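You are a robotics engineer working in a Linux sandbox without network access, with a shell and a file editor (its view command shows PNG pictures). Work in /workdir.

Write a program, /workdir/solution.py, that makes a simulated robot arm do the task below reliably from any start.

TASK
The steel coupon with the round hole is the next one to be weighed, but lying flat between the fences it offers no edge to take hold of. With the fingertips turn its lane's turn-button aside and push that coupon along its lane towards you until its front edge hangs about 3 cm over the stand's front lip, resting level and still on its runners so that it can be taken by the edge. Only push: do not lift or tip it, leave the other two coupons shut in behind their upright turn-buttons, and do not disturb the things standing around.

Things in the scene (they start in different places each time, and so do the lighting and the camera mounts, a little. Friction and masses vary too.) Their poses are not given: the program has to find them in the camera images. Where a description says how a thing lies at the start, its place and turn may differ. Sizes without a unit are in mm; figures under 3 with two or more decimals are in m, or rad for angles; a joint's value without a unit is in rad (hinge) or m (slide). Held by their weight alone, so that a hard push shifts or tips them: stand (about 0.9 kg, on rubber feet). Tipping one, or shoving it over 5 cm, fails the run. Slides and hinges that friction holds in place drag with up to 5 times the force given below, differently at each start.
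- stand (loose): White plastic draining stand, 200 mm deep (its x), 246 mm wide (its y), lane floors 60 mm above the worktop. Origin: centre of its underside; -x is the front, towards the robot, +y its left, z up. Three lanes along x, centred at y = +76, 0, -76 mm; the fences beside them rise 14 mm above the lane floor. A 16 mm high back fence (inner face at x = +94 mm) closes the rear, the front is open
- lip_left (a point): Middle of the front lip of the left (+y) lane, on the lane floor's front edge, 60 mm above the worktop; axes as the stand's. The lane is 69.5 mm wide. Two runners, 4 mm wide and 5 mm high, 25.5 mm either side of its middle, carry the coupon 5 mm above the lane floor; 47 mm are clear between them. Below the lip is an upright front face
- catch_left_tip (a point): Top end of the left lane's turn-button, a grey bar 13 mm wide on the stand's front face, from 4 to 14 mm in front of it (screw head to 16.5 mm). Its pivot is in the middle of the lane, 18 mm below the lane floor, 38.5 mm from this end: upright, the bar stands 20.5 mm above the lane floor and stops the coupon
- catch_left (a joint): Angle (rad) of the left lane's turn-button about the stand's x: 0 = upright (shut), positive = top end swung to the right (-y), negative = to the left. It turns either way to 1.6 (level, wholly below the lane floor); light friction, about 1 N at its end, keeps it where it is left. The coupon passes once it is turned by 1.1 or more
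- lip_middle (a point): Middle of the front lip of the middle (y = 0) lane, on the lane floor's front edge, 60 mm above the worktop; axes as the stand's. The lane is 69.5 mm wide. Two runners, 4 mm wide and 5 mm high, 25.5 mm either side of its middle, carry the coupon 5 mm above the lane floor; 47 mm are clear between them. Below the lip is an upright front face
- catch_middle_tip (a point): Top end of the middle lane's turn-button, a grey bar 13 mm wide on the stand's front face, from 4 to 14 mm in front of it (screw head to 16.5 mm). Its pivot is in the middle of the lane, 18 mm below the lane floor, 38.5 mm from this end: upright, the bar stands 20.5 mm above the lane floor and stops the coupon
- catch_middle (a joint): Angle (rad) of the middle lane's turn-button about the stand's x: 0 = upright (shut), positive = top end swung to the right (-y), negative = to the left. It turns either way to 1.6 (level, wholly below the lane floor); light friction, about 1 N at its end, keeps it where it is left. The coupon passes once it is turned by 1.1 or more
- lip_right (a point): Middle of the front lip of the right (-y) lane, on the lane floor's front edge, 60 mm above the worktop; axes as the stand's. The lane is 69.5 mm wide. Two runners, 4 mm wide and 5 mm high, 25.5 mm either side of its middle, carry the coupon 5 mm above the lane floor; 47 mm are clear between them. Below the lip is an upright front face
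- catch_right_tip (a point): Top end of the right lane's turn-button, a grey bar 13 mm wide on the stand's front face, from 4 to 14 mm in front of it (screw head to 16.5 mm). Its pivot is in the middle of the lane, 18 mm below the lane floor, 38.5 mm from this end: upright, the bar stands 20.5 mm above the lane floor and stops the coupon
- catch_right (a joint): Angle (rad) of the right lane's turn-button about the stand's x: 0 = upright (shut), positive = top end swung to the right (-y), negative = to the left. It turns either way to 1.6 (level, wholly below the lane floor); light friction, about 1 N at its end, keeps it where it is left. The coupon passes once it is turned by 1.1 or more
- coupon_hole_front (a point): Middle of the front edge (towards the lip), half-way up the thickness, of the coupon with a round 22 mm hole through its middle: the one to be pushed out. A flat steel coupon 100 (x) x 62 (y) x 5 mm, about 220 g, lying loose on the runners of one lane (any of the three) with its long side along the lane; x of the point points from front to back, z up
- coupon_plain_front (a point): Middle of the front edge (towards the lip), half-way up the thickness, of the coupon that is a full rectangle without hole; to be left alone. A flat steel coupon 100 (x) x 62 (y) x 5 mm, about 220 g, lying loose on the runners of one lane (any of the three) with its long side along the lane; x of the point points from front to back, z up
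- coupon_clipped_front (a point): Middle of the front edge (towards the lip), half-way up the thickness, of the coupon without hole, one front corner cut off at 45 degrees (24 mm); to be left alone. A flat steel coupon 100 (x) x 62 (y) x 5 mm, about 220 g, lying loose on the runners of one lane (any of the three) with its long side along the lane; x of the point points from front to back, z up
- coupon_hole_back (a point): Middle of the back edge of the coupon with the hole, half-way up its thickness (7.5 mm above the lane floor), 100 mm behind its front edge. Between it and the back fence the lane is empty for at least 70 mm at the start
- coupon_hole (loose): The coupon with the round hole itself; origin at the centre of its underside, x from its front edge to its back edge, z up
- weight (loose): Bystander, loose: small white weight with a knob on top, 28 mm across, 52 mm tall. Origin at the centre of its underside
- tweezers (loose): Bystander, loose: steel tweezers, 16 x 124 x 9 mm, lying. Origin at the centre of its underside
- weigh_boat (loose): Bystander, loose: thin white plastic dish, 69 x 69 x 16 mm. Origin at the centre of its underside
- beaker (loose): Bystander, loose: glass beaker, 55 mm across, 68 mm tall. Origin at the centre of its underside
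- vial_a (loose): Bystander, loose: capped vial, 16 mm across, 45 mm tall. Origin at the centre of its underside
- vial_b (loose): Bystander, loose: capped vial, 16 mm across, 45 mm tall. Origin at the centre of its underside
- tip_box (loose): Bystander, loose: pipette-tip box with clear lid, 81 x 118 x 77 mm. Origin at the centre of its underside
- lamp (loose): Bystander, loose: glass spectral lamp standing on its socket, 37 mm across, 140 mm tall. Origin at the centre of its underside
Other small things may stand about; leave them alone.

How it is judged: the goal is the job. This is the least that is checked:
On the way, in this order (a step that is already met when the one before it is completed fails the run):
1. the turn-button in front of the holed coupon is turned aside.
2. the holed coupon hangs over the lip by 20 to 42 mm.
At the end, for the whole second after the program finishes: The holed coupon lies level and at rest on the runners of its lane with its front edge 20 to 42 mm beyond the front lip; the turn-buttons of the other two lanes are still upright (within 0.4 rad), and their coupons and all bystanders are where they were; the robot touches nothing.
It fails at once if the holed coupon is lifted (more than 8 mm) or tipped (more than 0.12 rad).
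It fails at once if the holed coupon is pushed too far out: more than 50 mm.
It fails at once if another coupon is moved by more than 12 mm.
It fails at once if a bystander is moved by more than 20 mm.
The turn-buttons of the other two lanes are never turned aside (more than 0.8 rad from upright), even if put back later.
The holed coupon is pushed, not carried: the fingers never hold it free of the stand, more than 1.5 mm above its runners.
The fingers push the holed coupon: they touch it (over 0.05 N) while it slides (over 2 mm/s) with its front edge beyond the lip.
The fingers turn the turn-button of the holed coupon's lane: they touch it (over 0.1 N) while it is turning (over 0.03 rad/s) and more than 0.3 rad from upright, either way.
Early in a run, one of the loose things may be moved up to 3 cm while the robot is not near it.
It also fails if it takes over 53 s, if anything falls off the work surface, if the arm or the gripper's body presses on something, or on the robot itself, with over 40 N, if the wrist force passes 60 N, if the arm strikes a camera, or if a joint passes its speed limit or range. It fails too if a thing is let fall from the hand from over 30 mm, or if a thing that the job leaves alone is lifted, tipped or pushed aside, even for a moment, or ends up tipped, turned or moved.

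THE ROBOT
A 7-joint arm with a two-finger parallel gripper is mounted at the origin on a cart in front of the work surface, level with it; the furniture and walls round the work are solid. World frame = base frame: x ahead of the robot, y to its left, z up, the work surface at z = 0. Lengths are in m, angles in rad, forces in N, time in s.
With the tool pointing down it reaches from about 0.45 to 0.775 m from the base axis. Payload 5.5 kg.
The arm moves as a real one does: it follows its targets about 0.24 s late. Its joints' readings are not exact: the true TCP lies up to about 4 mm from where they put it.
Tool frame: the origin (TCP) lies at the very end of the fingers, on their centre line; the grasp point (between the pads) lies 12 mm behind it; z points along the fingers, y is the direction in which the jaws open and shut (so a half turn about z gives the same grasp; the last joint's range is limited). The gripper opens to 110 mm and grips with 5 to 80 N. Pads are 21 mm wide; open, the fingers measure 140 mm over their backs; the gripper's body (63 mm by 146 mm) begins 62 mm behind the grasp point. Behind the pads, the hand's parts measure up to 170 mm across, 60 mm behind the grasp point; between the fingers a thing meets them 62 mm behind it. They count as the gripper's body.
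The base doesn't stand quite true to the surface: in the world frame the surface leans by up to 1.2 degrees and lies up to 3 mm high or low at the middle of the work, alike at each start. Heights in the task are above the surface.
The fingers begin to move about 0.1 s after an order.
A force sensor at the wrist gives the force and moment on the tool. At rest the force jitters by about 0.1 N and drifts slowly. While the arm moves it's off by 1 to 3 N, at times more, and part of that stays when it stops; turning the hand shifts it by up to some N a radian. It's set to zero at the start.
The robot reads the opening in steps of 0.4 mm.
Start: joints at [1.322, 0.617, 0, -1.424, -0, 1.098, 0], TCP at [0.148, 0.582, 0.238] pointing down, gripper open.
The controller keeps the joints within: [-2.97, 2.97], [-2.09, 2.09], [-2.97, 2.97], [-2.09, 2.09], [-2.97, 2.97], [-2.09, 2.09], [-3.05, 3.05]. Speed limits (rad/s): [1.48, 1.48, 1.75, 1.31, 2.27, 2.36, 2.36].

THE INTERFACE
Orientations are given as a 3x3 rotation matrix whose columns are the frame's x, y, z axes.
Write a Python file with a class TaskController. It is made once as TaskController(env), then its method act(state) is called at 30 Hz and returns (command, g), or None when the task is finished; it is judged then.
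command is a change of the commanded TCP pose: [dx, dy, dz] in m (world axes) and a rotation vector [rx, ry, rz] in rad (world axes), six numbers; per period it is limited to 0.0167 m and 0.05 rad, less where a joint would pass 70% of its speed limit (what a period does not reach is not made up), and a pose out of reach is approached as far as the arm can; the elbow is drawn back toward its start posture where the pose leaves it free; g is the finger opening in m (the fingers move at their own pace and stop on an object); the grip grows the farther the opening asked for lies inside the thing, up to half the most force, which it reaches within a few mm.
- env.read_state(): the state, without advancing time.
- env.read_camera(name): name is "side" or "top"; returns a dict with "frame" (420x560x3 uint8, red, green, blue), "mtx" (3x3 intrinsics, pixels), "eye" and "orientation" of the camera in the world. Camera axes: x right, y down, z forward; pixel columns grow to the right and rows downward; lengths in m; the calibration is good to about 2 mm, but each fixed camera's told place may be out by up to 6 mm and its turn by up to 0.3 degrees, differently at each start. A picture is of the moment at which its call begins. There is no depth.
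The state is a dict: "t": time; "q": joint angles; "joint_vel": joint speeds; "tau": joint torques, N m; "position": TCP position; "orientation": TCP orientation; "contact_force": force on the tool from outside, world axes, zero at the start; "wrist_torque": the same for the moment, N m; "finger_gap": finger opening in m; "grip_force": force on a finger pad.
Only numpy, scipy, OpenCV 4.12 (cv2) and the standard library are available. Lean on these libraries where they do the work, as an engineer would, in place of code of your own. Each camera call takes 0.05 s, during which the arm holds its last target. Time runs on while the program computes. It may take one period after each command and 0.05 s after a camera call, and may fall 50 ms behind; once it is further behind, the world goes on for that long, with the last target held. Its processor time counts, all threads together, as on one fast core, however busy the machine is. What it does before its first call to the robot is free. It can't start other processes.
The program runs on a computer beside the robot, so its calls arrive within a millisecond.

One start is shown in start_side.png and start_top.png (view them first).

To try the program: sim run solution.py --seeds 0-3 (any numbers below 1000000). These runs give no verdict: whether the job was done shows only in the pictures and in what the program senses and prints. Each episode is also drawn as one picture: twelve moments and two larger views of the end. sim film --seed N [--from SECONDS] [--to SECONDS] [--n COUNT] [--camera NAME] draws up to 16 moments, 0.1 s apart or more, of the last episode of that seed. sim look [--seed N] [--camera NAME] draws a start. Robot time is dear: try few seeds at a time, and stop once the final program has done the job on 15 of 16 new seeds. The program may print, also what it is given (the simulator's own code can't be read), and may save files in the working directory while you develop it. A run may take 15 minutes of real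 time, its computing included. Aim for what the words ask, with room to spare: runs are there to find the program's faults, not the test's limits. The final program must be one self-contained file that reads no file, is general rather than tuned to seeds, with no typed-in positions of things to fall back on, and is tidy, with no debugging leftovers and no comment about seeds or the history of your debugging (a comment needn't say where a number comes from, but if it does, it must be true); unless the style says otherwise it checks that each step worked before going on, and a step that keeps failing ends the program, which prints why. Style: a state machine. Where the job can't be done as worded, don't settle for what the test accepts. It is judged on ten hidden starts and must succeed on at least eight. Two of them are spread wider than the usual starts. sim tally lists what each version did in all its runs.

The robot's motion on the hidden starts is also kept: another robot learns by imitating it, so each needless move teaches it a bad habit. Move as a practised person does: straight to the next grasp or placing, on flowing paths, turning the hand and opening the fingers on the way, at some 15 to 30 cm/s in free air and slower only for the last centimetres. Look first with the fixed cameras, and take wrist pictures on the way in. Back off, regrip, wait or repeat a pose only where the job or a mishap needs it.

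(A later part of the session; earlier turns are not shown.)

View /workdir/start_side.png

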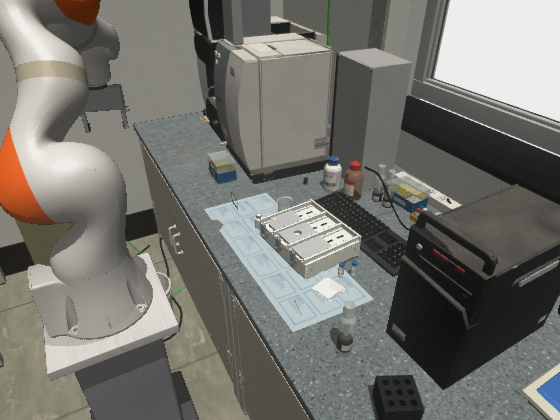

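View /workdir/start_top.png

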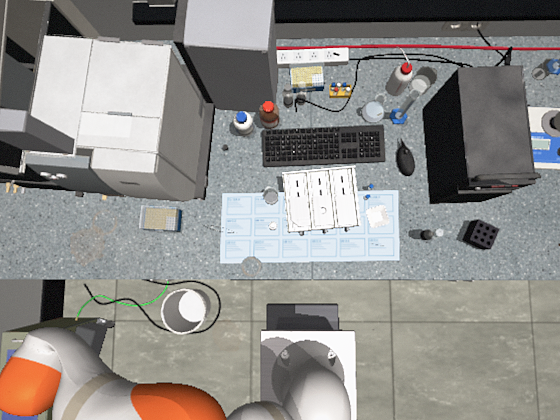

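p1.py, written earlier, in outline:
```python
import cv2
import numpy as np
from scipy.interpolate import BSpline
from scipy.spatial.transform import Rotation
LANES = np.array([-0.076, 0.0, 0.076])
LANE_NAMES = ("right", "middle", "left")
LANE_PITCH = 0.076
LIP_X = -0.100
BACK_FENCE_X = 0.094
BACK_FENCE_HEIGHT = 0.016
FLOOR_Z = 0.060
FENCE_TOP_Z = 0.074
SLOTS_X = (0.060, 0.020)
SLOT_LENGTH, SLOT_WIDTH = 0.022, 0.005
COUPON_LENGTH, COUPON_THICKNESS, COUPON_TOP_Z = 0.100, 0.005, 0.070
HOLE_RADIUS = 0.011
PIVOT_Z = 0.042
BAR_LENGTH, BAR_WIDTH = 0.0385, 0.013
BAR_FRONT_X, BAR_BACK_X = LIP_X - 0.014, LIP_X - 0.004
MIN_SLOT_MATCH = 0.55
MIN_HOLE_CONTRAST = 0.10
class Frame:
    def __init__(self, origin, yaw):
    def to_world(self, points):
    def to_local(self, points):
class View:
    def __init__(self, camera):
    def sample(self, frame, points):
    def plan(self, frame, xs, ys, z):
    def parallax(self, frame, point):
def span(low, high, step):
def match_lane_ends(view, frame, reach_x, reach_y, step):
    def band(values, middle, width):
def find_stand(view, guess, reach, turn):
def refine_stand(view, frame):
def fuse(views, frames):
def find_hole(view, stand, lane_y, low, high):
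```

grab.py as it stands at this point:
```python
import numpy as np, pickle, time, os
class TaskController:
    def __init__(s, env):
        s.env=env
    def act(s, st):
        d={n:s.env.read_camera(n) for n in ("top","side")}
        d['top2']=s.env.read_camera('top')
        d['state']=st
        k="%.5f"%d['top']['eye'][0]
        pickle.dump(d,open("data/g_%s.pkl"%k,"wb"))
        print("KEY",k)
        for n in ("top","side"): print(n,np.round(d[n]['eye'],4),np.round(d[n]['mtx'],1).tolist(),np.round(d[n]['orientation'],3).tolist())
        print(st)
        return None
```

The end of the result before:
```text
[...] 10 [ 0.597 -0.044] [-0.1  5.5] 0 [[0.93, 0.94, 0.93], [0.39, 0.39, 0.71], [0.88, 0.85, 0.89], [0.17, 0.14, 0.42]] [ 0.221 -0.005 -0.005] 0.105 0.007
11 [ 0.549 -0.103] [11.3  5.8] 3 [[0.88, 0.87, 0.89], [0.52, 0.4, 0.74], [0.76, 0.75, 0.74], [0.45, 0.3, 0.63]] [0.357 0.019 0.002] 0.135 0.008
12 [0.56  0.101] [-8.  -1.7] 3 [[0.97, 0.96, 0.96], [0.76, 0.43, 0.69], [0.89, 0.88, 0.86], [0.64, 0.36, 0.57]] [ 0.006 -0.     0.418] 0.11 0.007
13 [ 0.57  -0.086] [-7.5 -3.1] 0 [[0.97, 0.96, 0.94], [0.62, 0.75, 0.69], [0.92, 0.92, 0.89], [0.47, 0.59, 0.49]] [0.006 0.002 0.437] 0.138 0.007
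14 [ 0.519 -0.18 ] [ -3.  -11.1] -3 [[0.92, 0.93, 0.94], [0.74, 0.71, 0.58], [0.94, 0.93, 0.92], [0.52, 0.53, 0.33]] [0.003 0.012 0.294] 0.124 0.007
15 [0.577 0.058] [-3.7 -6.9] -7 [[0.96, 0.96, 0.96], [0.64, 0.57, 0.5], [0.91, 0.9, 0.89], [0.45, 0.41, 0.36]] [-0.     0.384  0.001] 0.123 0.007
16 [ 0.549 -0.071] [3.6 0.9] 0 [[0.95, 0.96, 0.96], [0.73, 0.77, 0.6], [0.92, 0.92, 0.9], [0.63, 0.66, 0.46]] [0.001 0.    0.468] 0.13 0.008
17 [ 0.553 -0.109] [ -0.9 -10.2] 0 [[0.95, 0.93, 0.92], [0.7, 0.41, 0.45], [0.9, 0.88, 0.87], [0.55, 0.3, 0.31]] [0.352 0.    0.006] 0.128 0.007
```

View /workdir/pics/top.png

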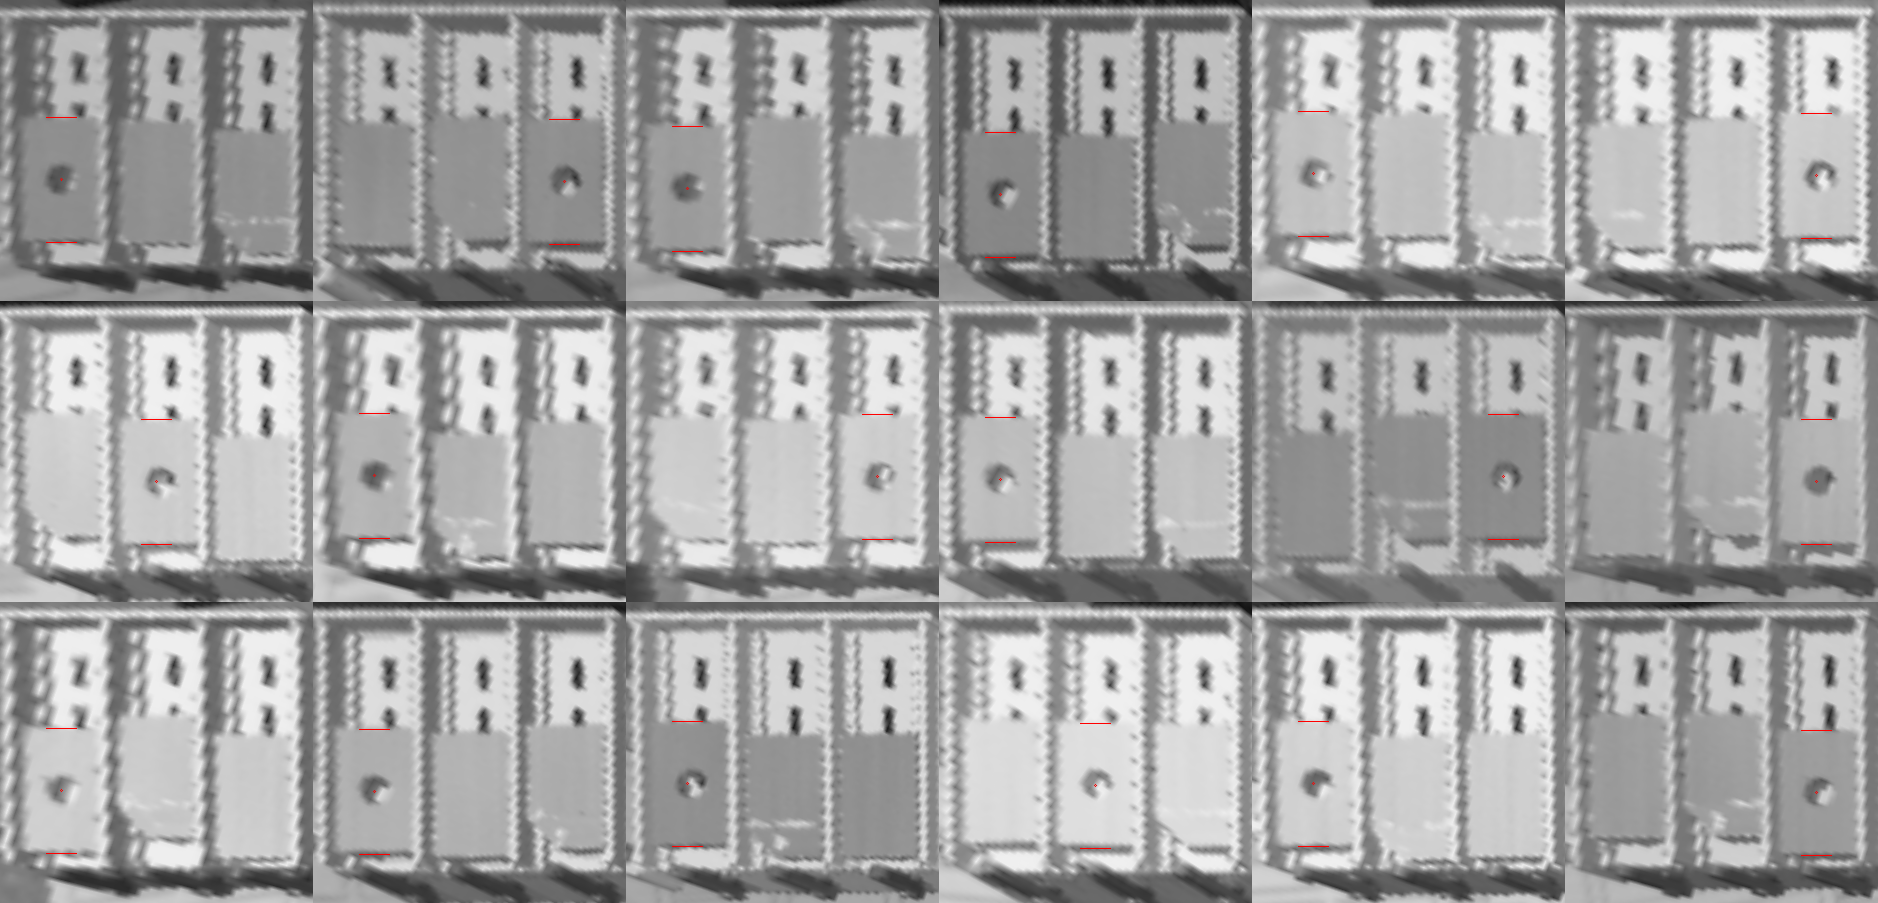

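```bash
cd /workdir; cat > p2.py <<'E'


def find_bar(view, stand, lane_y):
    return 1.4


# Robot
PERIOD = 1 / 30
HALF_FINGERS = 0.015
WRIST_TO_TCP = 0.284
MIN_WRIST_RADIUS = 0.435
MAX_LEAN = 0.35
ACCELERATION = 0.6
TRAVEL_SPEED, HOP_SPEED, WORK_SPEED, FEEL_SPEED = 0.30, 0.20, 0.05, 0.012
TOUCH_FORCE = 2.0
OVERHANG = 0.0305
STANDOFF = 0.014
TOUCH_Z = 0.058

class Failure(Exception):
    pass


class TaskController:
    def __init__(self, env):
        self.env = env
        self.state = env.read_state()
        self.target = np.array(self.state["position"])
        self.attitude = Rotation.from_matrix(self.state["orientation"])
        self.speed = 0.0
        self.step = self.look
        self.running = self.step()

    def act(self, state):
        self.state = state
        while self.step:
            try:
                return next(self.running), 0.0
            except StopIteration as finished:
                self.step = finished.value
                self.running = self.step and self.step()
            except Failure as failure:
                print(f"Stopped in {self.step.__name__}: {failure}")
                self.step = None
        return None

    def look(self):
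        top, side = (View(self.env.read_camera(name)) for name in ("top", "side"))
        from_top = find_stand(top, Frame([0.6, 0, 0], 0), 0.36, 0.6)
        self.from_side = find_stand(side, from_top, 0.03, 0.04)
        self.stand = fuse([top, side], [from_top, self.from_side])
        holes = [find_hole(side, self.from_side, y, -0.056, -0.02) for y in LANES]
        lane = np.argmax([h[0] for h in holes])
        self.lane_y, self.hole_x = LANES[lane], holes[lane][1]
        yield np.zeros(6)
        return self.approach

    def approach(self):
        edge = np.array([LIP_X - STANDOFF, self.lane_y + LANE_PITCH / 2, TOUCH_Z])
        for self.lean in span(0, MAX_LEAN, 0.005):
            goal = self.edge_to_tcp(edge) - [(FENCE_TOP_Z - TOUCH_Z) * np.tan(self.lean), 0, 0]
            wrist = self.stand.to_world(goal) - self.hand(self.lean).apply([0, 0, WRIST_TO_TCP])
            if np.hypot(*wrist[:2]) >= MIN_WRIST_RADIUS:
                break
        start = self.target
        end = self.stand.to_world(goal)
        middle = (start + end) / 2
        middle[:2] *= 0.58 / np.hypot(*middle[:2])
        middle[2] = start[2]
        yield from self.move([self.stand.to_local(middle), goal + [0, 0, 0.13], goal + [0, 0, 0.04], goal],
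                             TRAVEL_SPEED, self.hand(self.lean))
        yield from self.settle()
        return self.feel_front

    def feel_front(self):
        at = yield from self.feel([1, 0, 0], 0.035)
        expected = self.edge_to_tcp([LIP_X - (FENCE_TOP_Z - TOUCH_Z) * np.tan(self.lean), 0, 0])
        print("lean", self.lean, "front", at[0] - expected[0])
        self.stand = Frame(self.stand.to_world([at[0] - expected[0], 0, 0]), self.stand.yaw)
        return self.turn_button

    def turn_button(self):
        x = LIP_X - 0.003 - 0.02 * np.tan(self.lean)
        path = [(0.038, 0.018), (0.034, 0.030), (0.0, 0.030), (-0.020, 0.027), (-0.0275, 0.012)]
        yield from self.move([self.edge_to_tcp([x, self.lane_y + y, PIVOT_Z + z]) for y, z in path], WORK_SPEED)
        yield from self.settle()
        return self.reach_behind

    def reach_behind(self):
        here = self.stand.to_local(self.target)
        x = self.hole_x + COUPON_LENGTH / 2 + HALF_FINGERS + 0.009
        yield from self.move([[*here[:2], 0.075], [*here[:2], 0.105], [x, self.lane_y, 0.105],[x, self.lane_y, 0.08], [x, self.lane_y, FLOOR_Z + 0.009]], HOP_SPEED, self.hand(0))
        yield from self.settle()
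        return self.feel_floor

    def feel_floor(self):
        at = yield from self.feel([0, 0, -1], 0.02)
        print("floor", at[2] - FLOOR_Z, self.stand.to_world(at))
        self.stand = Frame(self.stand.to_world([0, 0, at[2] - FLOOR_Z]), self.stand.yaw)
        return self.push

    def push(self):
        here = self.stand.to_local(self.target)
        z = FLOOR_Z + 0.0025
        yield from self.move([[*here[:2], z], [here[0] - 0.004, self.lane_y, z], [LIP_X - OVERHANG + COUPON_LENGTH + HALF_FINGERS, self.lane_y, z]], WORK_SPEED)
        yield from self.settle()
        return self.withdraw

    def withdraw(self):
        side = View(self.env.read_camera("side"))
        f = find_stand(side, self.from_side, 0.02, 0.08)
        print("moved", f.origin - self.from_side.origin, f.yaw - self.from_side.yaw, find_hole(side, f, self.lane_y, -0.1, -0.02))
        here = self.stand.to_local(self.target)
        yield from self.move([here + [0.006, 0, 0.002], here + [0.01, 0, 0.06]], HOP_SPEED)
        yield from self.settle()

    def hand(self, lean):
        down = Rotation.from_matrix([[0, -1, 0], [-1, 0, 0], [0, 0, -1]])
        return Rotation.from_euler("ZY", [self.stand.yaw, lean]) * down

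    def edge_to_tcp(self, edge):
        return np.asarray(edge) - HALF_FINGERS * np.array([np.cos(self.lean), 0, -np.sin(self.lean)])

    def command(self, target, attitude):
        change = np.r_[target - self.target, (attitude * self.attitude.inv()).as_rotvec()]
        self.target, self.attitude = target, attitude
        return change

    def move(self, corners, speed, attitude=None):
        controls = np.vstack([self.target, self.stand.to_world(corners)])
        knots = np.r_[0, 0, np.linspace(0, 1, len(controls) - 1), 1, 1]
        points = BSpline(knots, controls, 2)(np.linspace(0, 1, 300))
        along = np.r_[0, np.cumsum(np.linalg.norm(np.diff(points, axis=0), axis=1))]
        first = self.attitude
        turn = np.zeros(3) if attitude is None else (attitude * first.inv()).as_rotvec()
        done = 0.0
        v = 0
        while done < along[-1]:
            v = min(speed, v + ACCELERATION * PERIOD, np.sqrt(2 * ACCELERATION * (along[-1] - done)) * .8 + .003)
            done = min(done + v * PERIOD, along[-1])
            share = min(done / (0.9 * along[-1]), 1)
            yield self.command(np.array([np.interp(done, along, p) for p in points.T]),
                               Rotation.from_rotvec(turn * share ** 2 * (3 - 2 * share)) * first)

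    def settle(self):
        for _ in range(15):
            yield np.zeros(6)

    def feel(self, direction, distance):
        direction = self.stand.axes @ direction
        base = self.state["contact_force"]
        for _ in range(int(distance / FEEL_SPEED / PERIOD)):
            if (base - self.state["contact_force"]) @ direction > TOUCH_FORCE:
                at = self.state["position"]
                yield self.command(self.target + direction * ((at - self.target) @ direction - 0.001), self.attitude)
                return self.stand.to_local(at)
            yield self.command(self.target + direction * FEEL_SPEED * PERIOD, self.attitude)
        raise Failure("nothing felt")
E
cat > wrap.py <<'E'

import pickle
_TC = TaskController
class _Env:
    def __init__(s, e): s.e=e; s.pics=[]
    def read_state(s): return s.e.read_state()
    def read_camera(s, n):
        c=s.e.read_camera(n); s.pics.append((n,s.e.read_state()['t'],c)); return c
class TaskController(_TC):
    def __init__(s, env):
        s.log=[]; super().__init__(_Env(env))
    def act(s, st):
        r=super().act(st)
        f=getattr(s,'stand',None)
        s.log.append((s.step.__name__ if s.step else 'end',st,s.target.copy(),f and (f.origin,f.yaw)))
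        if r is None:
            s.env.read_camera('side'); s.env.read_camera('top')
            k="%.6f"%s.env.pics[0][2]['eye'][0]
            pickle.dump(dict(log=s.log,pics=s.env.pics,lane=s.lane_y),open("data/g_%s.pkl"%k,"wb")); print("KEY",k)
        return r
E
cat > go.sh <<'E'
cat solution.py wrap.py $2 > dev.py
sim run dev.py --seeds $1 | tee w.log | grep -v -e printed -e KEY | sed 's/(forces smoothed.*limit)//'
awk '/^seed/{s=$2+0} /KEY/{print "mv data/g_"$2".pkl data/r"s".pkl"}' w.log | sh
E
cat > pl.py <<'E'
import pickle,sys,numpy as np,cv2
from p1 import Frame
rows=[]
for s in sys.argv[1:]:
    d=pickle.load(open(f'data/r{s}.pkl','rb')); L=d['log']; f=Frame(*L[-1][3])
    t=np.array([l[1]['t'] for l in L]); F=np.array([l[1]['contact_force'] for l in L])@f.axes
    im=np.full((300,1800,3),255,'u1'); X=t/t[-1]*1790
    for k in range(-8,9,2): cv2.line(im,(0,150-k*17),(1800,150-k*17),(220,)*3); cv2.putText(im,str(k),(0,150-k*17),0,.4,(0,0,0))
    for k in range(int(t[-1])+1): cv2.putText(im,str(k),(int(k/t[-1]*1790),295),0,.4,(0,0,0))
    for j,c in enumerate([(0,0,255),(0,160,0),(255,0,0)]): cv2.polylines(im,[np.c_[X,150-17*F[:,j]].astype('i4')],False,c,1,cv2.LINE_AA)
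    for i in range(1,len(L)):
        if L[i][0]!=L[i-1][0]: cv2.line(im,(int(X[i]),0),(int(X[i]),300),(0,0,0)); cv2.putText(im,s+L[i][0],(int(X[i]),12),0,.45,(0,0,0))
    rows.append(im)
cv2.imwrite('pics/f.png',np.vstack(rows))
E
cat p1.py p2.py > solution.py; sh go.sh 0-1; python3 pl.py 0 1
```

View /workdir/pics/f.png

```text
seed 0: stopped at 11.86 s: the program stopped with an error, or used up its computing time (11.86 s, 0.14 s of it while the program computed)
  peaks : {'wrist_N': 30.37, 'joint_speed': 0.5}
    Traceback (most recent call last):
      File "/workdir/dev.py", line 334, in act
        r=super().act(st)
      File "/workdir/dev.py", line 201, in act
        return next(self.running), 0.0
               ~~~~^^^^^^^^^^^^^^
      File "/workdir/dev.py", line 275, in withdraw
        print("moved", f.origin - self.from_side.origin, f.yaw - self.from_side.yaw, find_hole(side, f, self.lane_y, -0.1, -0.02))
                       ^^^^^^^^
    AttributeError: 'NoneType' object has no attribute 'origin'
    lean 0.0 front 0.0011195212594614368
    floor 0.0013575326991206935 [0.59944418 0.08144774 0.06135753]
seed 1: stopped at 12.63 s: the program stopped with an error, or used up its computing time (12.63 s, 0.15 s of it while the program computed)
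  peaks : {'wrist_N': 27.99, 'joint_speed': 0.39}
    Traceback (most recent call last):
      File "/workdir/dev.py", line 334, in act
        r=super().act(st)
      File "/workdir/dev.py", line 201, in act
        return next(self.running), 0.0
               ~~~~^^^^^^^^^^^^^^
      File "/workdir/dev.py", line 275, in withdraw
        print("moved", f.origin - self.from_side.origin, f.yaw - self.from_side.yaw, find_hole(side, f, self.lane_y, -0.1, -0.02))
                       ^^^^^^^^
    AttributeError: 'NoneType' object has no attribute 'origin'
    lean 0.09 front 0.0032371132155242788
    floor 0.000549060414519506 [ 0.58595359 -0.04713631  0.06054906]
seed 0 drawn, picture: /workdir/pics/film_20_0.png
seed 1 drawn, picture: /workdir/pics/film_20_1.png
2 run
Traceback (most recent call last):
  File "/workdir/pl.py", line 5, in <module>
    d=pickle.load(open(f'data/r{s}.pkl','rb')); L=d['log']; f=Frame(*L[-1][3])
                  ~~~~^^^^^^^^^^^^^^^^^^^^^^^
FileNotFoundError: [Errno 2] No such file or directory: 'data/r0.pkl'
```

```text
The path /workdir/pics/f.png does not exist. Please provide a valid path.
```

```bash
cd /workdir; python3 - <<'E'
s=open('p2.py').read()
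s=s.replace("f = find_stand(side, self.from_side, 0.02, 0.08)","f = self.from_side")
s=s.replace("""        for _ in range(15):
            yield np.zeros(6)
""","""        for _ in range(15):
            yield np.zeros(6)
        self.env.read_camera("side")
""")
open('p2.py','w').write(s)
E
cat p1.py p2.py > solution.py; sh go.sh 0-1; python3 pl.py 0 1
cat > pv.py <<'E'
import pickle,sys,numpy as np,cv2
from p1 import *
rows=[]
for s in sys.argv[1:]:
    d=pickle.load(open(f'data/r{s}.pkl','rb')); f=Frame(*d['log'][-1][3]); T=[]
    for n,t,c in d['pics']:
        if n!='side': continue
        v=View(c); q=v.projection@(f.to_world([-.04,0,.07])-v.eye); u,w=(q[:2]/q[2]).astype(int)
        im=cv2.resize(c['frame'][w-55:w+50,u-50:u+55,::-1],(380,380),interpolation=cv2.INTER_CUBIC); cv2.putText(im,f"{s} {t:.1f}",(2,14),0,.5,(0,255,255)); T.append(im)
    rows.append(np.hstack((T+[0*T[0]]*5)[:5]))
cv2.imwrite('pics/v.png',np.vstack(rows))
E
python3 pv.py 0 1
cat > tr.py <<'E'
import pickle,sys,numpy as np
from p1 import Frame
np.set_printoptions(suppress=True,linewidth=200)
L=pickle.load(open(f'data/r{sys.argv[1]}.pkl','rb'))['log']; f=Frame(*L[-1][3])
for n,st,tg,_ in L:
    if float(sys.argv[2])<st['t']<float(sys.argv[3]): print(n[:8],round(st['t'],2),(f.to_local(tg)*1e3).round(2),(f.to_local(st['position'])*1e3).round(2),(st['contact_force']@f.axes).round(1),(st['wrist_torque']@f.axes).round(2))
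E
```

View /workdir/pics/f.png

View /workdir/pics/v.png

```text
seed 0: ran (14.64 s, 0.14 s of it while the program computed)
  peaks : {'wrist_N': 30.41, 'joint_speed': 0.5}
    lean 0.0 front 0.0011252302841634199
    floor 0.001355491718368719 [0.59945183 0.08145079 0.06135549]
    moved [0. 0. 0.] 0.0 (np.float32(0.09824753), np.float64(-0.07750000000000001))
seed 1: ran (15.42 s, 0.15 s of it while the program computed)
  peaks : {'wrist_N': 27.96, 'joint_speed': 0.39}
    lean 0.09 front 0.0032294466309832626
    floor 0.0005475416778124853 [ 0.58594494 -0.04713887  0.06054754]
    moved [0. 0. 0.] 0.0 (np.float32(0.0085247755), np.float64(-0.0425))
seed 0 drawn, picture: /workdir/pics/film_22_0.png
seed 1 drawn, picture: /workdir/pics/film_22_1.png
2 run
```

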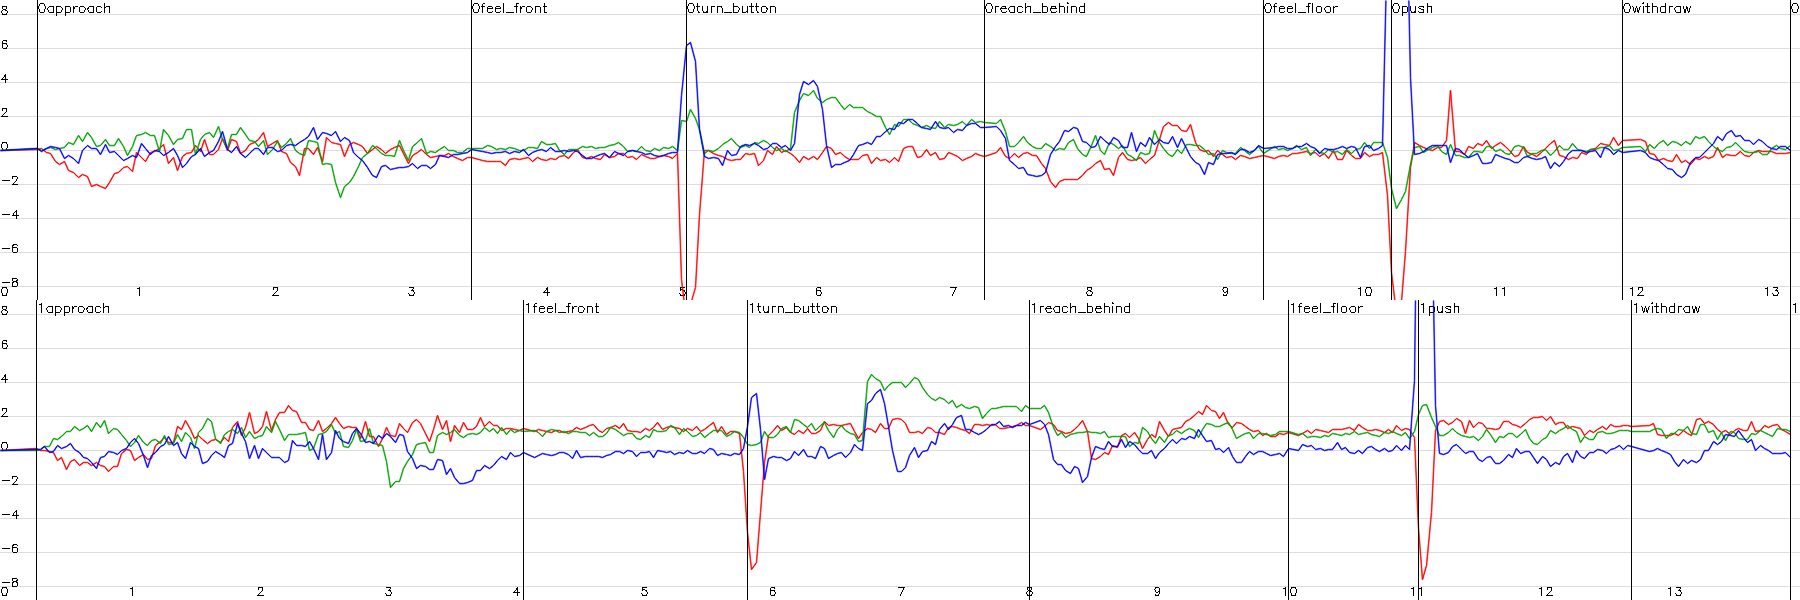

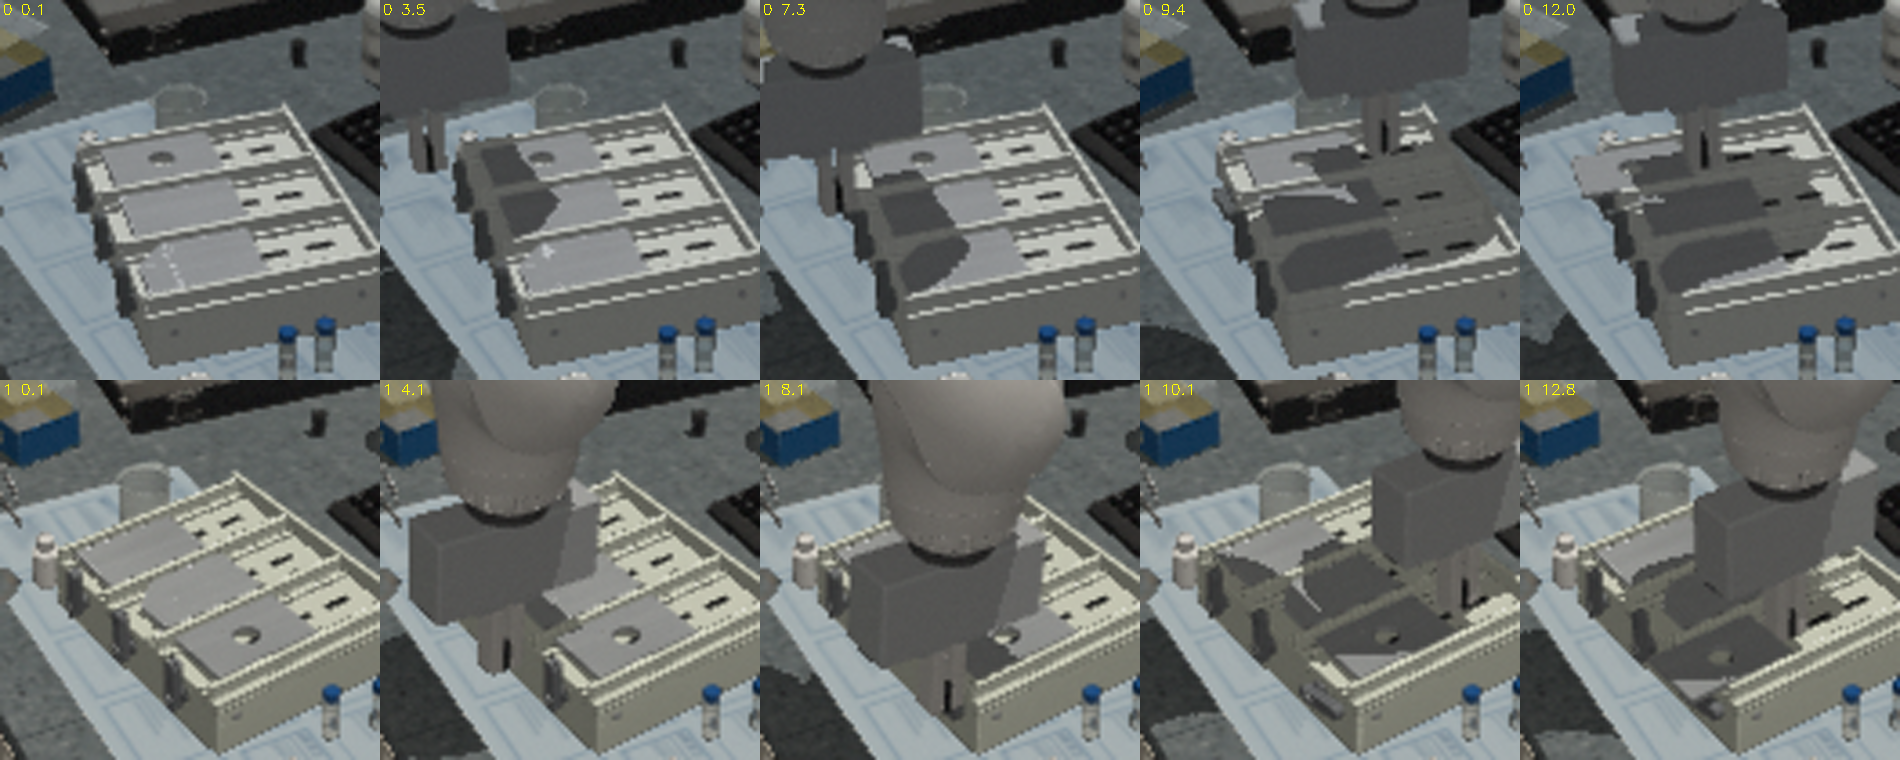

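```bash
cd /workdir; python3 tr.py 0 2.7 3.7; python3 tr.py 0 4.85 5.4;  python3 tr.py 0 5.7 7.0|awk 'NR%2'; python3 tr.py 0 9.95 10.8; python3 tr.py 0 11.3 12|awk 'NR%2'; python3 tr.py 1 10.9 11.7; python3 -c "
import pickle,numpy as np
for s in 0,1:
  L=pickle.load(open(f'data/r{s}.pkl','rb'))['log'];q=np.array([l[1]['q'] for l in L]);print(q.min(0).round(2),q.max(0).round(2),L[-1][1]['finger_gap'],L[-1][1]['grip_force'],[round(l[1]['finger_gap'],3) for l in L[:60:6]])"
```

```text
approach 2.71 [-130.13  114.     74.61] [-131.27  118.92  122.26] [-0.2 -0.2 -1. ] [-0.04 -0.02  0.01]
approach 2.74 [-130.13  114.     70.6 ] [-130.85  117.84  115.48] [ 0.   0.2 -1.5] [-0.03 -0.01 -0.01]
approach 2.77 [-130.13  114.     67.05] [-130.55  116.99  108.96] [ 0.2  0.1 -1.6] [-0.02 -0.   -0.  ]
approach 2.81 [-130.13  114.     63.97] [-130.31  116.35  102.76] [ 0.  -0.2 -1. ] [-0.02 -0.01 -0.01]
approach 2.84 [-130.13  114.     61.37] [-130.12  115.86   96.91] [-0.2 -0.3 -0.9] [-0.    0.01  0.  ]
approach 2.88 [-130.13  114.     59.26] [-130.06  115.44   91.4 ] [ 0.  -0.3 -1.1] [-0.    0.01 -0.01]
approach 2.91 [-130.13  114.     57.67] [-130.02  115.12   86.29] [ 0.2 -0.4 -1.1] [-0.   -0.01  0.  ]
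approach 2.94 [-130.13  114.     56.64] [-129.99  114.87   81.6 ] [ 0.3  0.6 -1. ] [-0.01  0.    0.  ]
approach 2.98 [-130.13  114.     56.64] [-129.98  114.67   77.33] [-0.2 -0.1 -1. ] [0.   0.   0.01]
approach 3.01 [-130.13  114.     56.64] [-129.99  114.52   73.5 ] [-0.8 -0.6 -1. ] [0.   0.01 0.  ]
approach 3.04 [-130.13  114.     56.64] [-130.01  114.39   70.14] [-0.3  0.2 -0.8] [ 0.01  0.   -0.  ]
approach 3.08 [-130.13  114.     56.64] [-130.04  114.29   67.27] [-0.1  0.5 -1.1] [ 0.   -0.01  0.  ]
approach 3.11 [-130.13  114.     56.64] [-130.04  114.23   64.98] [ 0.   0.7 -0.9] [ 0.01 -0.    0.01]
approach 3.14 [-130.13  114.     56.64] [-130.07  114.15   63.07] [-0.2 -0.2 -0.9] [-0.01  0.01 -0.  ]
approach 3.17 [-130.13  114.     56.64] [-130.11  114.1    61.57] [-0.4 -0.1 -1.1] [ 0.   -0.   -0.01]
approach 3.21 [-130.13  114.     56.64] [-130.12  114.07   60.41] [-0.4 -0.2 -0.9] [0.   0.01 0.  ]
approach 3.24 [-130.13  114.     56.64] [-130.13  114.04   59.51] [-0.3  0.  -0.3] [-0.01 -0.02 -0.  ]
approach 3.27 [-130.13  114.     56.64] [-130.13  114.03   58.81] [-0.3  0.2 -0.4] [ 0.01 -0.01 -0.01]
approach 3.31 [-130.13  114.     56.64] [-130.13  114.01   58.29] [-0.2 -0.  -0.5] [0.01 0.02 0.  ]
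approach 3.34 [-130.13  114.     56.64] [-130.13  114.01   57.89] [-0.4 -0.  -0.2] [ 0.  0. -0.]
approach 3.38 [-130.13  114.     56.64] [-130.13  114.01   57.59] [-0.5 -0.1 -0.2] [-0.01  0.02 -0.01]
approach 3.41 [-130.13  114.     56.64] [-130.13  114.     57.35] [-0.6 -0.2 -0.2] [0.   0.01 0.01]
approach 3.44 [-130.13  114.     56.64] [-130.13  114.     57.18] [-0.4  0.1 -0.2] [ 0.01  0.01 -0.  ]
feel_fro 3.48 [-129.73  114.     56.64] [-130.13  114.     57.05] [-0.4  0.1  0. ] [ 0.01  0.   -0.  ]
feel_fro 3.56 [-129.33  114.     56.64] [-130.12  114.     56.84] [-0.6  0.1 -0.1] [ 0.01  0.01 -0.01]
feel_fro 3.59 [-128.93  114.     56.64] [-130.13  114.     56.79] [-0.7  0.3 -0.2] [ 0.    0.01 -0.  ]
feel_fro 3.62 [-128.53  114.     56.64] [-130.1   114.     56.75] [-0.7  0.2 -0.2] [ 0.    0.02 -0.  ]
feel_fro 3.66 [-128.13  114.     56.64] [-130.04  113.99   56.73] [-0.6  0.  -0.2] [0.01 0.02 0.01]
feel_fro 3.69 [-127.73  114.     56.64] [-129.92  113.99   56.7 ] [-0.7  0.1 -0.1] [-0.    0.02  0.01]
feel_fro 4.86 [-113.73  114.     56.64] [-116.86  114.     56.64] [-0.4 -0.1 -0.4] [ 0.   -0.   -0.01]
feel_fro 4.89 [-113.33  114.     56.64] [-116.47  114.     56.64] [-0.3  0.2 -0.3] [0.01 0.02 0.  ]
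feel_fro 4.92 [-112.93  114.     56.64] [-116.07  114.     56.64] [-0.4  0.1 -0.2] [ 0.01 -0.   -0.01]
feel_fro 4.96 [-112.53  114.     56.64] [-115.67  114.     56.64] [-0.5  0.2 -0.2] [0.02 0.01 0.01]
feel_fro 4.99 [-112.13  114.     56.64] [-115.27  114.     56.64] [-0.2 -0.  -0.1] [ 0.    0.03 -0.  ]
feel_fro 5.03 [-116.    114.     56.64] [-115.    113.99   56.63] [-7.6  1.7  3.2] [0.29 1.33 0.03]
turn_but 5.06 [-116.43  113.97   57.15] [-114.93  114.     56.6 ] [-10.    1.7   6.2] [0.33 1.7  0.03]
turn_but 5.09 [-117.06  113.8    58.31] [-114.68  114.04   56.59] [-9.1  2.4  6.3] [0.43 1.61 0.02]
turn_but 5.12 [-117.55  113.45   59.86] [-114.52  114.07   56.61] [-8.1  1.8  5.2] [0.35 1.43 0.01]
turn_but 5.16 [-117.82  113.01   61.44] [-114.59  114.09   56.65] [-3.8  1.2  1.2] [0.26 0.58 0.02]
turn_but 5.19 [-117.96  112.52   63.03] [-114.75  114.1    56.79] [-0.  -0.2 -0.4] [ 0.01 -0.02  0.01]
turn_but 5.22 [-118.    112.01   64.62] [-115.05  113.97   57.12] [-0.  -0.  -0.5] [ 0.   -0.01 -0.  ]
turn_but 5.26 [-118.    111.24   66.09] [-115.49  113.83   57.64] [-0.2 -0.1 -0.4] [ 0.01 -0.    0.  ]
turn_but 5.29 [-118.    110.07   67.26] [-115.94  113.66   58.36] [-0.3  0.1 -0.5] [0.01 0.02 0.02]
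turn_but 5.33 [-118.    108.66   68.16] [-116.34  113.41   59.25] [-0.4  0.3 -0.9] [ 0.01  0.02 -0.01]
turn_but 5.36 [-118.    107.14   68.84] [-116.67  113.11   60.28] [-0.6  0.5 -0. ] [0.03 0.02 0.01]
turn_but 5.39 [-118.    105.56   69.35] [-116.96  112.73   61.41] [-0.6  0.7 -0.3] [ 0.01 -0.   -0.01]
turn_but 5.72 [-118.     88.99   70.62] [-117.87  101.6    69.31] [ 0.2 -0.   0.4] [0.02 0.   0.01]
turn_but 5.79 [-118.     85.66   70.57] [-117.89   98.47   69.85] [-0.  -0.1  0.3] [0.01 0.01 0.01]
turn_but 5.86 [-118.     82.33   70.47] [-117.91   95.25   70.18] [-0.4  2.2  0.4] [0.48 0.02 0.01]
turn_but 5.92 [-118.     79.     70.33] [-117.86   92.18   70.42] [-0.4  3.3  4. ] [0.58 0.07 0.02]
turn_but 5.99 [-118.     75.67   70.14] [-117.82   88.92   70.52] [-0.4  3.5  4.1] [0.52 0.03 0.02]
turn_but 6.06 [-118.     72.35   69.88] [-117.82   85.59   70.51] [-0.1  2.8  2.4] [ 0.48 -0.02  0.03]
turn_but 6.12 [-118.     69.03   69.55] [-117.83   82.25   70.4 ] [ 0.1  3.1 -1. ] [ 0.57 -0.07  0.03]
turn_but 6.19 [-118.     65.73   69.1 ] [-117.88   78.92   70.23] [-0.2  2.7 -0.8] [ 0.58 -0.02  0.03]
turn_but 6.26 [-118.     62.53   68.19] [-117.9    75.6    70.01] [-0.6  2.7 -0.6] [0.57 0.01 0.02]
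turn_but 6.33 [-118.     59.59   66.63] [-117.89   72.29   69.72] [-0.6  2.5  0.3] [0.54 0.01 0.01]
turn_but 6.39 [-118.     56.96   64.58] [-117.89   68.99   69.25] [-0.3  2.3  0.4] [ 0.48 -0.    0.02]
turn_but 6.46 [-118.     54.64   62.19] [-117.88   65.79   68.45] [-0.4  2.   0.8] [0.38 0.01 0.03]
turn_but 6.53 [-118.     52.59   59.56] [-117.86   62.76   67.26] [-0.6  1.3  1.1] [0.32 0.   0.01]
turn_but 6.59 [-118.     50.77   56.78] [-117.86   59.95   65.65] [-0.5  1.5  1.2] [ 0.28 -0.01  0.02]
turn_but 6.66 [-118.     49.13   53.87] [-117.86   57.4    63.68] [0.1 1.8 1.5] [ 0.27 -0.01  0.02]
turn_but 6.72 [-118.     48.5    52.64] [-117.81   55.12   61.43] [0.2 1.5 1.8] [ 0.27 -0.03  0.01]
turn_but 6.79 [-118.     48.5    52.64] [-117.85   53.06   58.95] [-0.4  1.3  1.3] [ 0.28 -0.02  0.02]
turn_but 6.86 [-118.     48.5    52.64] [-117.89   51.39   56.73] [-0.3  1.3  1.2] [ 0.29 -0.03  0.02]
turn_but 6.92 [-118.     48.5    52.64] [-117.92   50.26   55.15] [-0.6  1.7  1.3] [ 0.28 -0.02  0.02]
turn_but 6.99 [-118.     48.5    52.64] [-117.94   49.57   54.14] [-0.2  1.5  1.3] [ 0.29 -0.02  0.01]
feel_flo 9.96 [40.5  76.   60.04] [40.5  75.99 63.16] [-0.3 -0.2  0.2] [-0.02  0.   -0.  ]
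feel_flo 9.99 [40.5  76.   59.64] [40.5  76.   62.76] [-0.5  0.   0.1] [-0.    0.   -0.01]
feel_flo 10.03 [40.5  76.   59.24] [40.51 76.   62.37] [-0.5  0.1 -0.4] [-0.  0. -0.]
feel_flo 10.06 [40.5  76.   58.84] [40.5  76.   61.97] [-0.2  0.4  0.2] [ 0.    0.01 -0.01]
feel_flo 10.09 [40.5  76.   58.44] [40.5  76.   61.58] [-0.4  0.1  0.3] [ 0. -0. -0.]
feel_flo 10.12 [40.5  76.   58.04] [40.5  76.   61.18] [-0.3  0.4 -0. ] [ 0.02 -0.    0.  ]
feel_flo 10.16 [40.5  76.   57.64] [40.51 76.   60.78] [-0.3  0.4  0.1] [ 0.01 -0.01 -0.02]
feel_flo 10.19 [40.5  76.   57.24] [40.51 76.   60.39] [-0.2  0.5  0.3] [ 0.01  0.01 -0.01]
feel_flo 10.22 [40.5 76.  61. ] [40.51 76.   60.  ] [-2.7 -0.4 12.9] [-0.03  0.42  0.01]
push 10.26 [40.38 76.   61.65] [40.56 76.02 59.85] [-7.2 -2.3 25.7] [-0.34  1.36  0.03]
push 10.29 [39.35 76.   62.41] [40.59 76.04 59.75] [-9.6 -3.5 34.9] [-0.49  1.92  0.03]
push 10.32 [37.69 76.   62.5 ] [40.6  76.05 59.79] [-8.9 -2.9 29.4] [-0.45  1.74  0.03]
push 10.36 [36.02 76.   62.5 ] [40.55 76.02 59.92] [-6.  -2.4 17.9] [-0.35  1.17  0.04]
push 10.39 [34.35 76.   62.5 ] [40.48 76.01 60.11] [-1.  -0.9  4.3] [-0.17  0.17  0.  ]
push 10.43 [32.69 76.   62.5 ] [40.24 76.04 60.33] [ 0.4  0.2 -0.3] [ 0.03 -0.03  0.  ]
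push 10.46 [31.02 76.   62.5 ] [39.76 76.05 60.63] [ 0.3  0.2 -0.2] [ 0.01 -0.03  0.01]
push 10.49 [29.35 76.   62.5 ] [38.98 76.   60.93] [ 0.1 -0.1 -0.1] [ 0.   -0.02  0.  ]
push 10.53 [27.69 76.   62.5 ] [38.12 75.99 61.26] [0.  0.  0.2] [ 0.01 -0.02  0.01]
push 10.56 [26.02 76.   62.5 ] [37.09 75.99 61.53] [-0.   0.2  0.2] [-0.01 -0.02 -0.  ]
push 10.59 [24.35 76.   62.5 ] [35.91 76.   61.75] [0.2 0.3 0.3] [ 0.01 -0.02  0.  ]
push 10.62 [22.69 76.   62.5 ] [34.62 76.   61.92] [ 0.2 -0.1  0.3] [ 0.01 -0.01 -0.  ]
push 10.66 [21.02 76.   62.5 ] [33.24 76.01 62.06] [ 0.5 -0.3  0.3] [ 0.   -0.02  0.  ]
push 10.69 [19.35 76.   62.5 ] [31.79 76.02 62.16] [ 3.5  0.3 -0.7] [ 0.02 -0.43  0.  ]
push 10.72 [17.69 76.   62.5 ] [30.33 76.01 62.25] [-0.1 -0.3  0.1] [-0.   -0.04  0.  ]
push 10.76 [16.02 76.   62.5 ] [28.78 76.02 62.3 ] [-0.1 -0.3  0. ] [ 0.01 -0.09  0.  ]
push 10.79 [14.35 76.   62.5 ] [27.21 76.02 62.35] [-0.3 -0.5 -0.3] [ 0.01 -0.09  0.  ]
push 11.32 [-12.31  76.    62.5 ] [ 0.84 76.02 62.49] [-0.4 -0.2 -0.6] [-0.   -0.09 -0.  ]
push 11.39 [-15.22  76.    62.5 ] [-2.5  76.03 62.49] [ 0.1  0.  -0.4] [ 0.01 -0.09  0.  ]
push 11.46 [-15.5  76.   62.5] [-5.82 76.03 62.5 ] [ 0.6 -0.1 -0.7] [-0.   -0.08 -0.  ]
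push 11.53 [-15.5  76.   62.5] [-9.   76.04 62.49] [-0.4  0.  -0.7] [ 0.01 -0.06  0.  ]
push 11.59 [-15.5  76.   62.5] [-11.45  76.03  62.49] [-0.5  0.4 -0. ] [ 0.01 -0.07  0.  ]
push 11.66 [-15.5  76.   62.5] [-13.06  76.03  62.5 ] [-0.2 -0.  -0. ] [ 0.02 -0.05 -0.01]
push 11.72 [-15.5  76.   62.5] [-14.    76.03  62.53] [ 0.   0.  -0.1] [ 0.02 -0.07 -0.  ]
push 11.79 [-15.5  76.   62.5] [-14.64  76.01  62.51] [ 0.4  0.1 -0.5] [ 0.   -0.09 -0.01]
push 11.86 [-15.5  76.   62.5] [-14.98  76.01  62.51] [0.3 0.3 0. ] [ 0.01 -0.09 -0.  ]
push 11.93 [-15.5  76.   62.5] [-15.19  76.01  62.51] [ 0.3  0.  -0. ] [ 0.02 -0.1  -0.  ]
feel_flo 10.93 [ 39.   -76.    58.05] [ 39.  -76.   61.2] [ 1.2  0.8 -0. ] [ 0.01 -0.02  0.02]
feel_flo 10.97 [ 39.   -76.    57.65] [ 39.   -76.    60.79] [1.2 1.1 0.3] [-0.   -0.01  0.01]
feel_flo 11.0 [ 39.   -76.    57.25] [ 39.  -76.   60.4] [1.2 0.7 0. ] [ 0.01 -0.01  0.02]
feel_flo 11.03 [ 39. -76.  61.] [ 39. -76.  60.] [0.7 1.1 4.1] [ 0.02 -0.02  0.03]
push 11.07 [ 38.88 -76.    61.65] [ 39.04 -76.01  59.76] [-4.6  2.1 23.3] [0.33 1.07 0.04]
push 11.1 [ 37.85 -76.    62.41] [ 39.07 -76.03  59.66] [-7.6  2.6 33. ] [0.51 1.67 0.04]
push 11.13 [ 36.19 -76.    62.5 ] [ 39.09 -76.03  59.71] [-6.8  2.7 27.3] [0.47 1.51 0.05]
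push 11.17 [ 34.52 -76.    62.5 ] [ 39.04 -76.01  59.84] [-3.7  1.9 15.2] [0.33 0.96 0.04]
push 11.2 [ 32.85 -76.    62.5 ] [ 38.96 -76.    60.03] [1.2 1.4 2.6] [0.11 0.03 0.02]
push 11.23 [ 31.19 -76.    62.5 ] [ 38.73 -76.    60.29] [ 1.7  0.9 -0.2] [-0.   -0.06  0.02]
push 11.27 [ 29.52 -76.    62.5 ] [ 38.26 -75.99  60.61] [ 1.7  0.9 -0.2] [-0.   -0.04  0.02]
push 11.3 [ 27.85 -76.    62.5 ] [ 37.48 -75.98  60.93] [ 1.5  1.  -0.1] [ 0.01 -0.04  0.01]
push 11.33 [ 26.19 -76.    62.5 ] [ 36.62 -75.98  61.26] [1.6 1.3 0.2] [-0.   -0.05  0.01]
push 11.37 [ 24.52 -76.    62.5 ] [ 35.58 -75.99  61.54] [1.9 1.  0.3] [ 0.01 -0.03  0.02]
push 11.4 [ 22.85 -76.    62.5 ] [ 34.41 -76.    61.76] [1.7 0.8 0. ] [-0.   -0.03  0.02]
push 11.43 [ 21.19 -76.    62.5 ] [ 33.11 -76.    61.93] [ 1.   0.8 -0.2] [-0.01 -0.02  0.02]
push 11.47 [ 19.52 -76.    62.5 ] [ 31.73 -76.01  62.06] [ 1.8  0.7 -0.1] [ 0.01 -0.03  0.02]
push 11.5 [ 17.85 -76.    62.5 ] [ 30.29 -76.01  62.17] [ 1.3  0.8 -0.1] [ 0.   -0.02  0.02]
push 11.53 [ 16.19 -76.    62.5 ] [ 28.81 -76.02  62.25] [ 1.6  0.6 -0.5] [ 0.   -0.15  0.02]
push 11.57 [ 14.52 -76.    62.5 ] [ 27.28 -76.02  62.31] [ 1.6  0.8 -0.6] [ 0.01 -0.11  0.02]
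push 11.6 [ 12.85 -76.    62.5 ] [ 25.71 -76.01  62.36] [ 1.3  1.2 -0.4] [ 0.01 -0.11  0.01]
push 11.63 [ 11.19 -76.    62.5 ] [ 24.11 -76.02  62.39] [ 1.2  0.9 -0.4] [ 0.   -0.1   0.02]
push 11.67 [  9.52 -76.    62.5 ] [ 22.5  -76.02  62.42] [ 1.2  0.4 -0.8] [ 0.01 -0.1   0.01]
[ 0.14  0.44 -0.09 -1.99 -0.    0.49 -1.25] [ 1.32  0.88  0.   -1.42  0.08  1.1   0.  ] 0.000364 0.0 [0.111, 0.084, 0.008, 0.0, 0.0, 0.0, 0.0, 0.0, 0.0, 0.0]
[-0.15  0.37 -0.12 -2.02  0.    0.57 -1.94] [ 1.32  0.85  0.   -1.42  0.07  1.1   0.  ] 0.000364 0.0 [0.111, 0.084, 0.008, 0.0, 0.0, 0.0, 0.0, 0.0, 0.0, 0.0]
```

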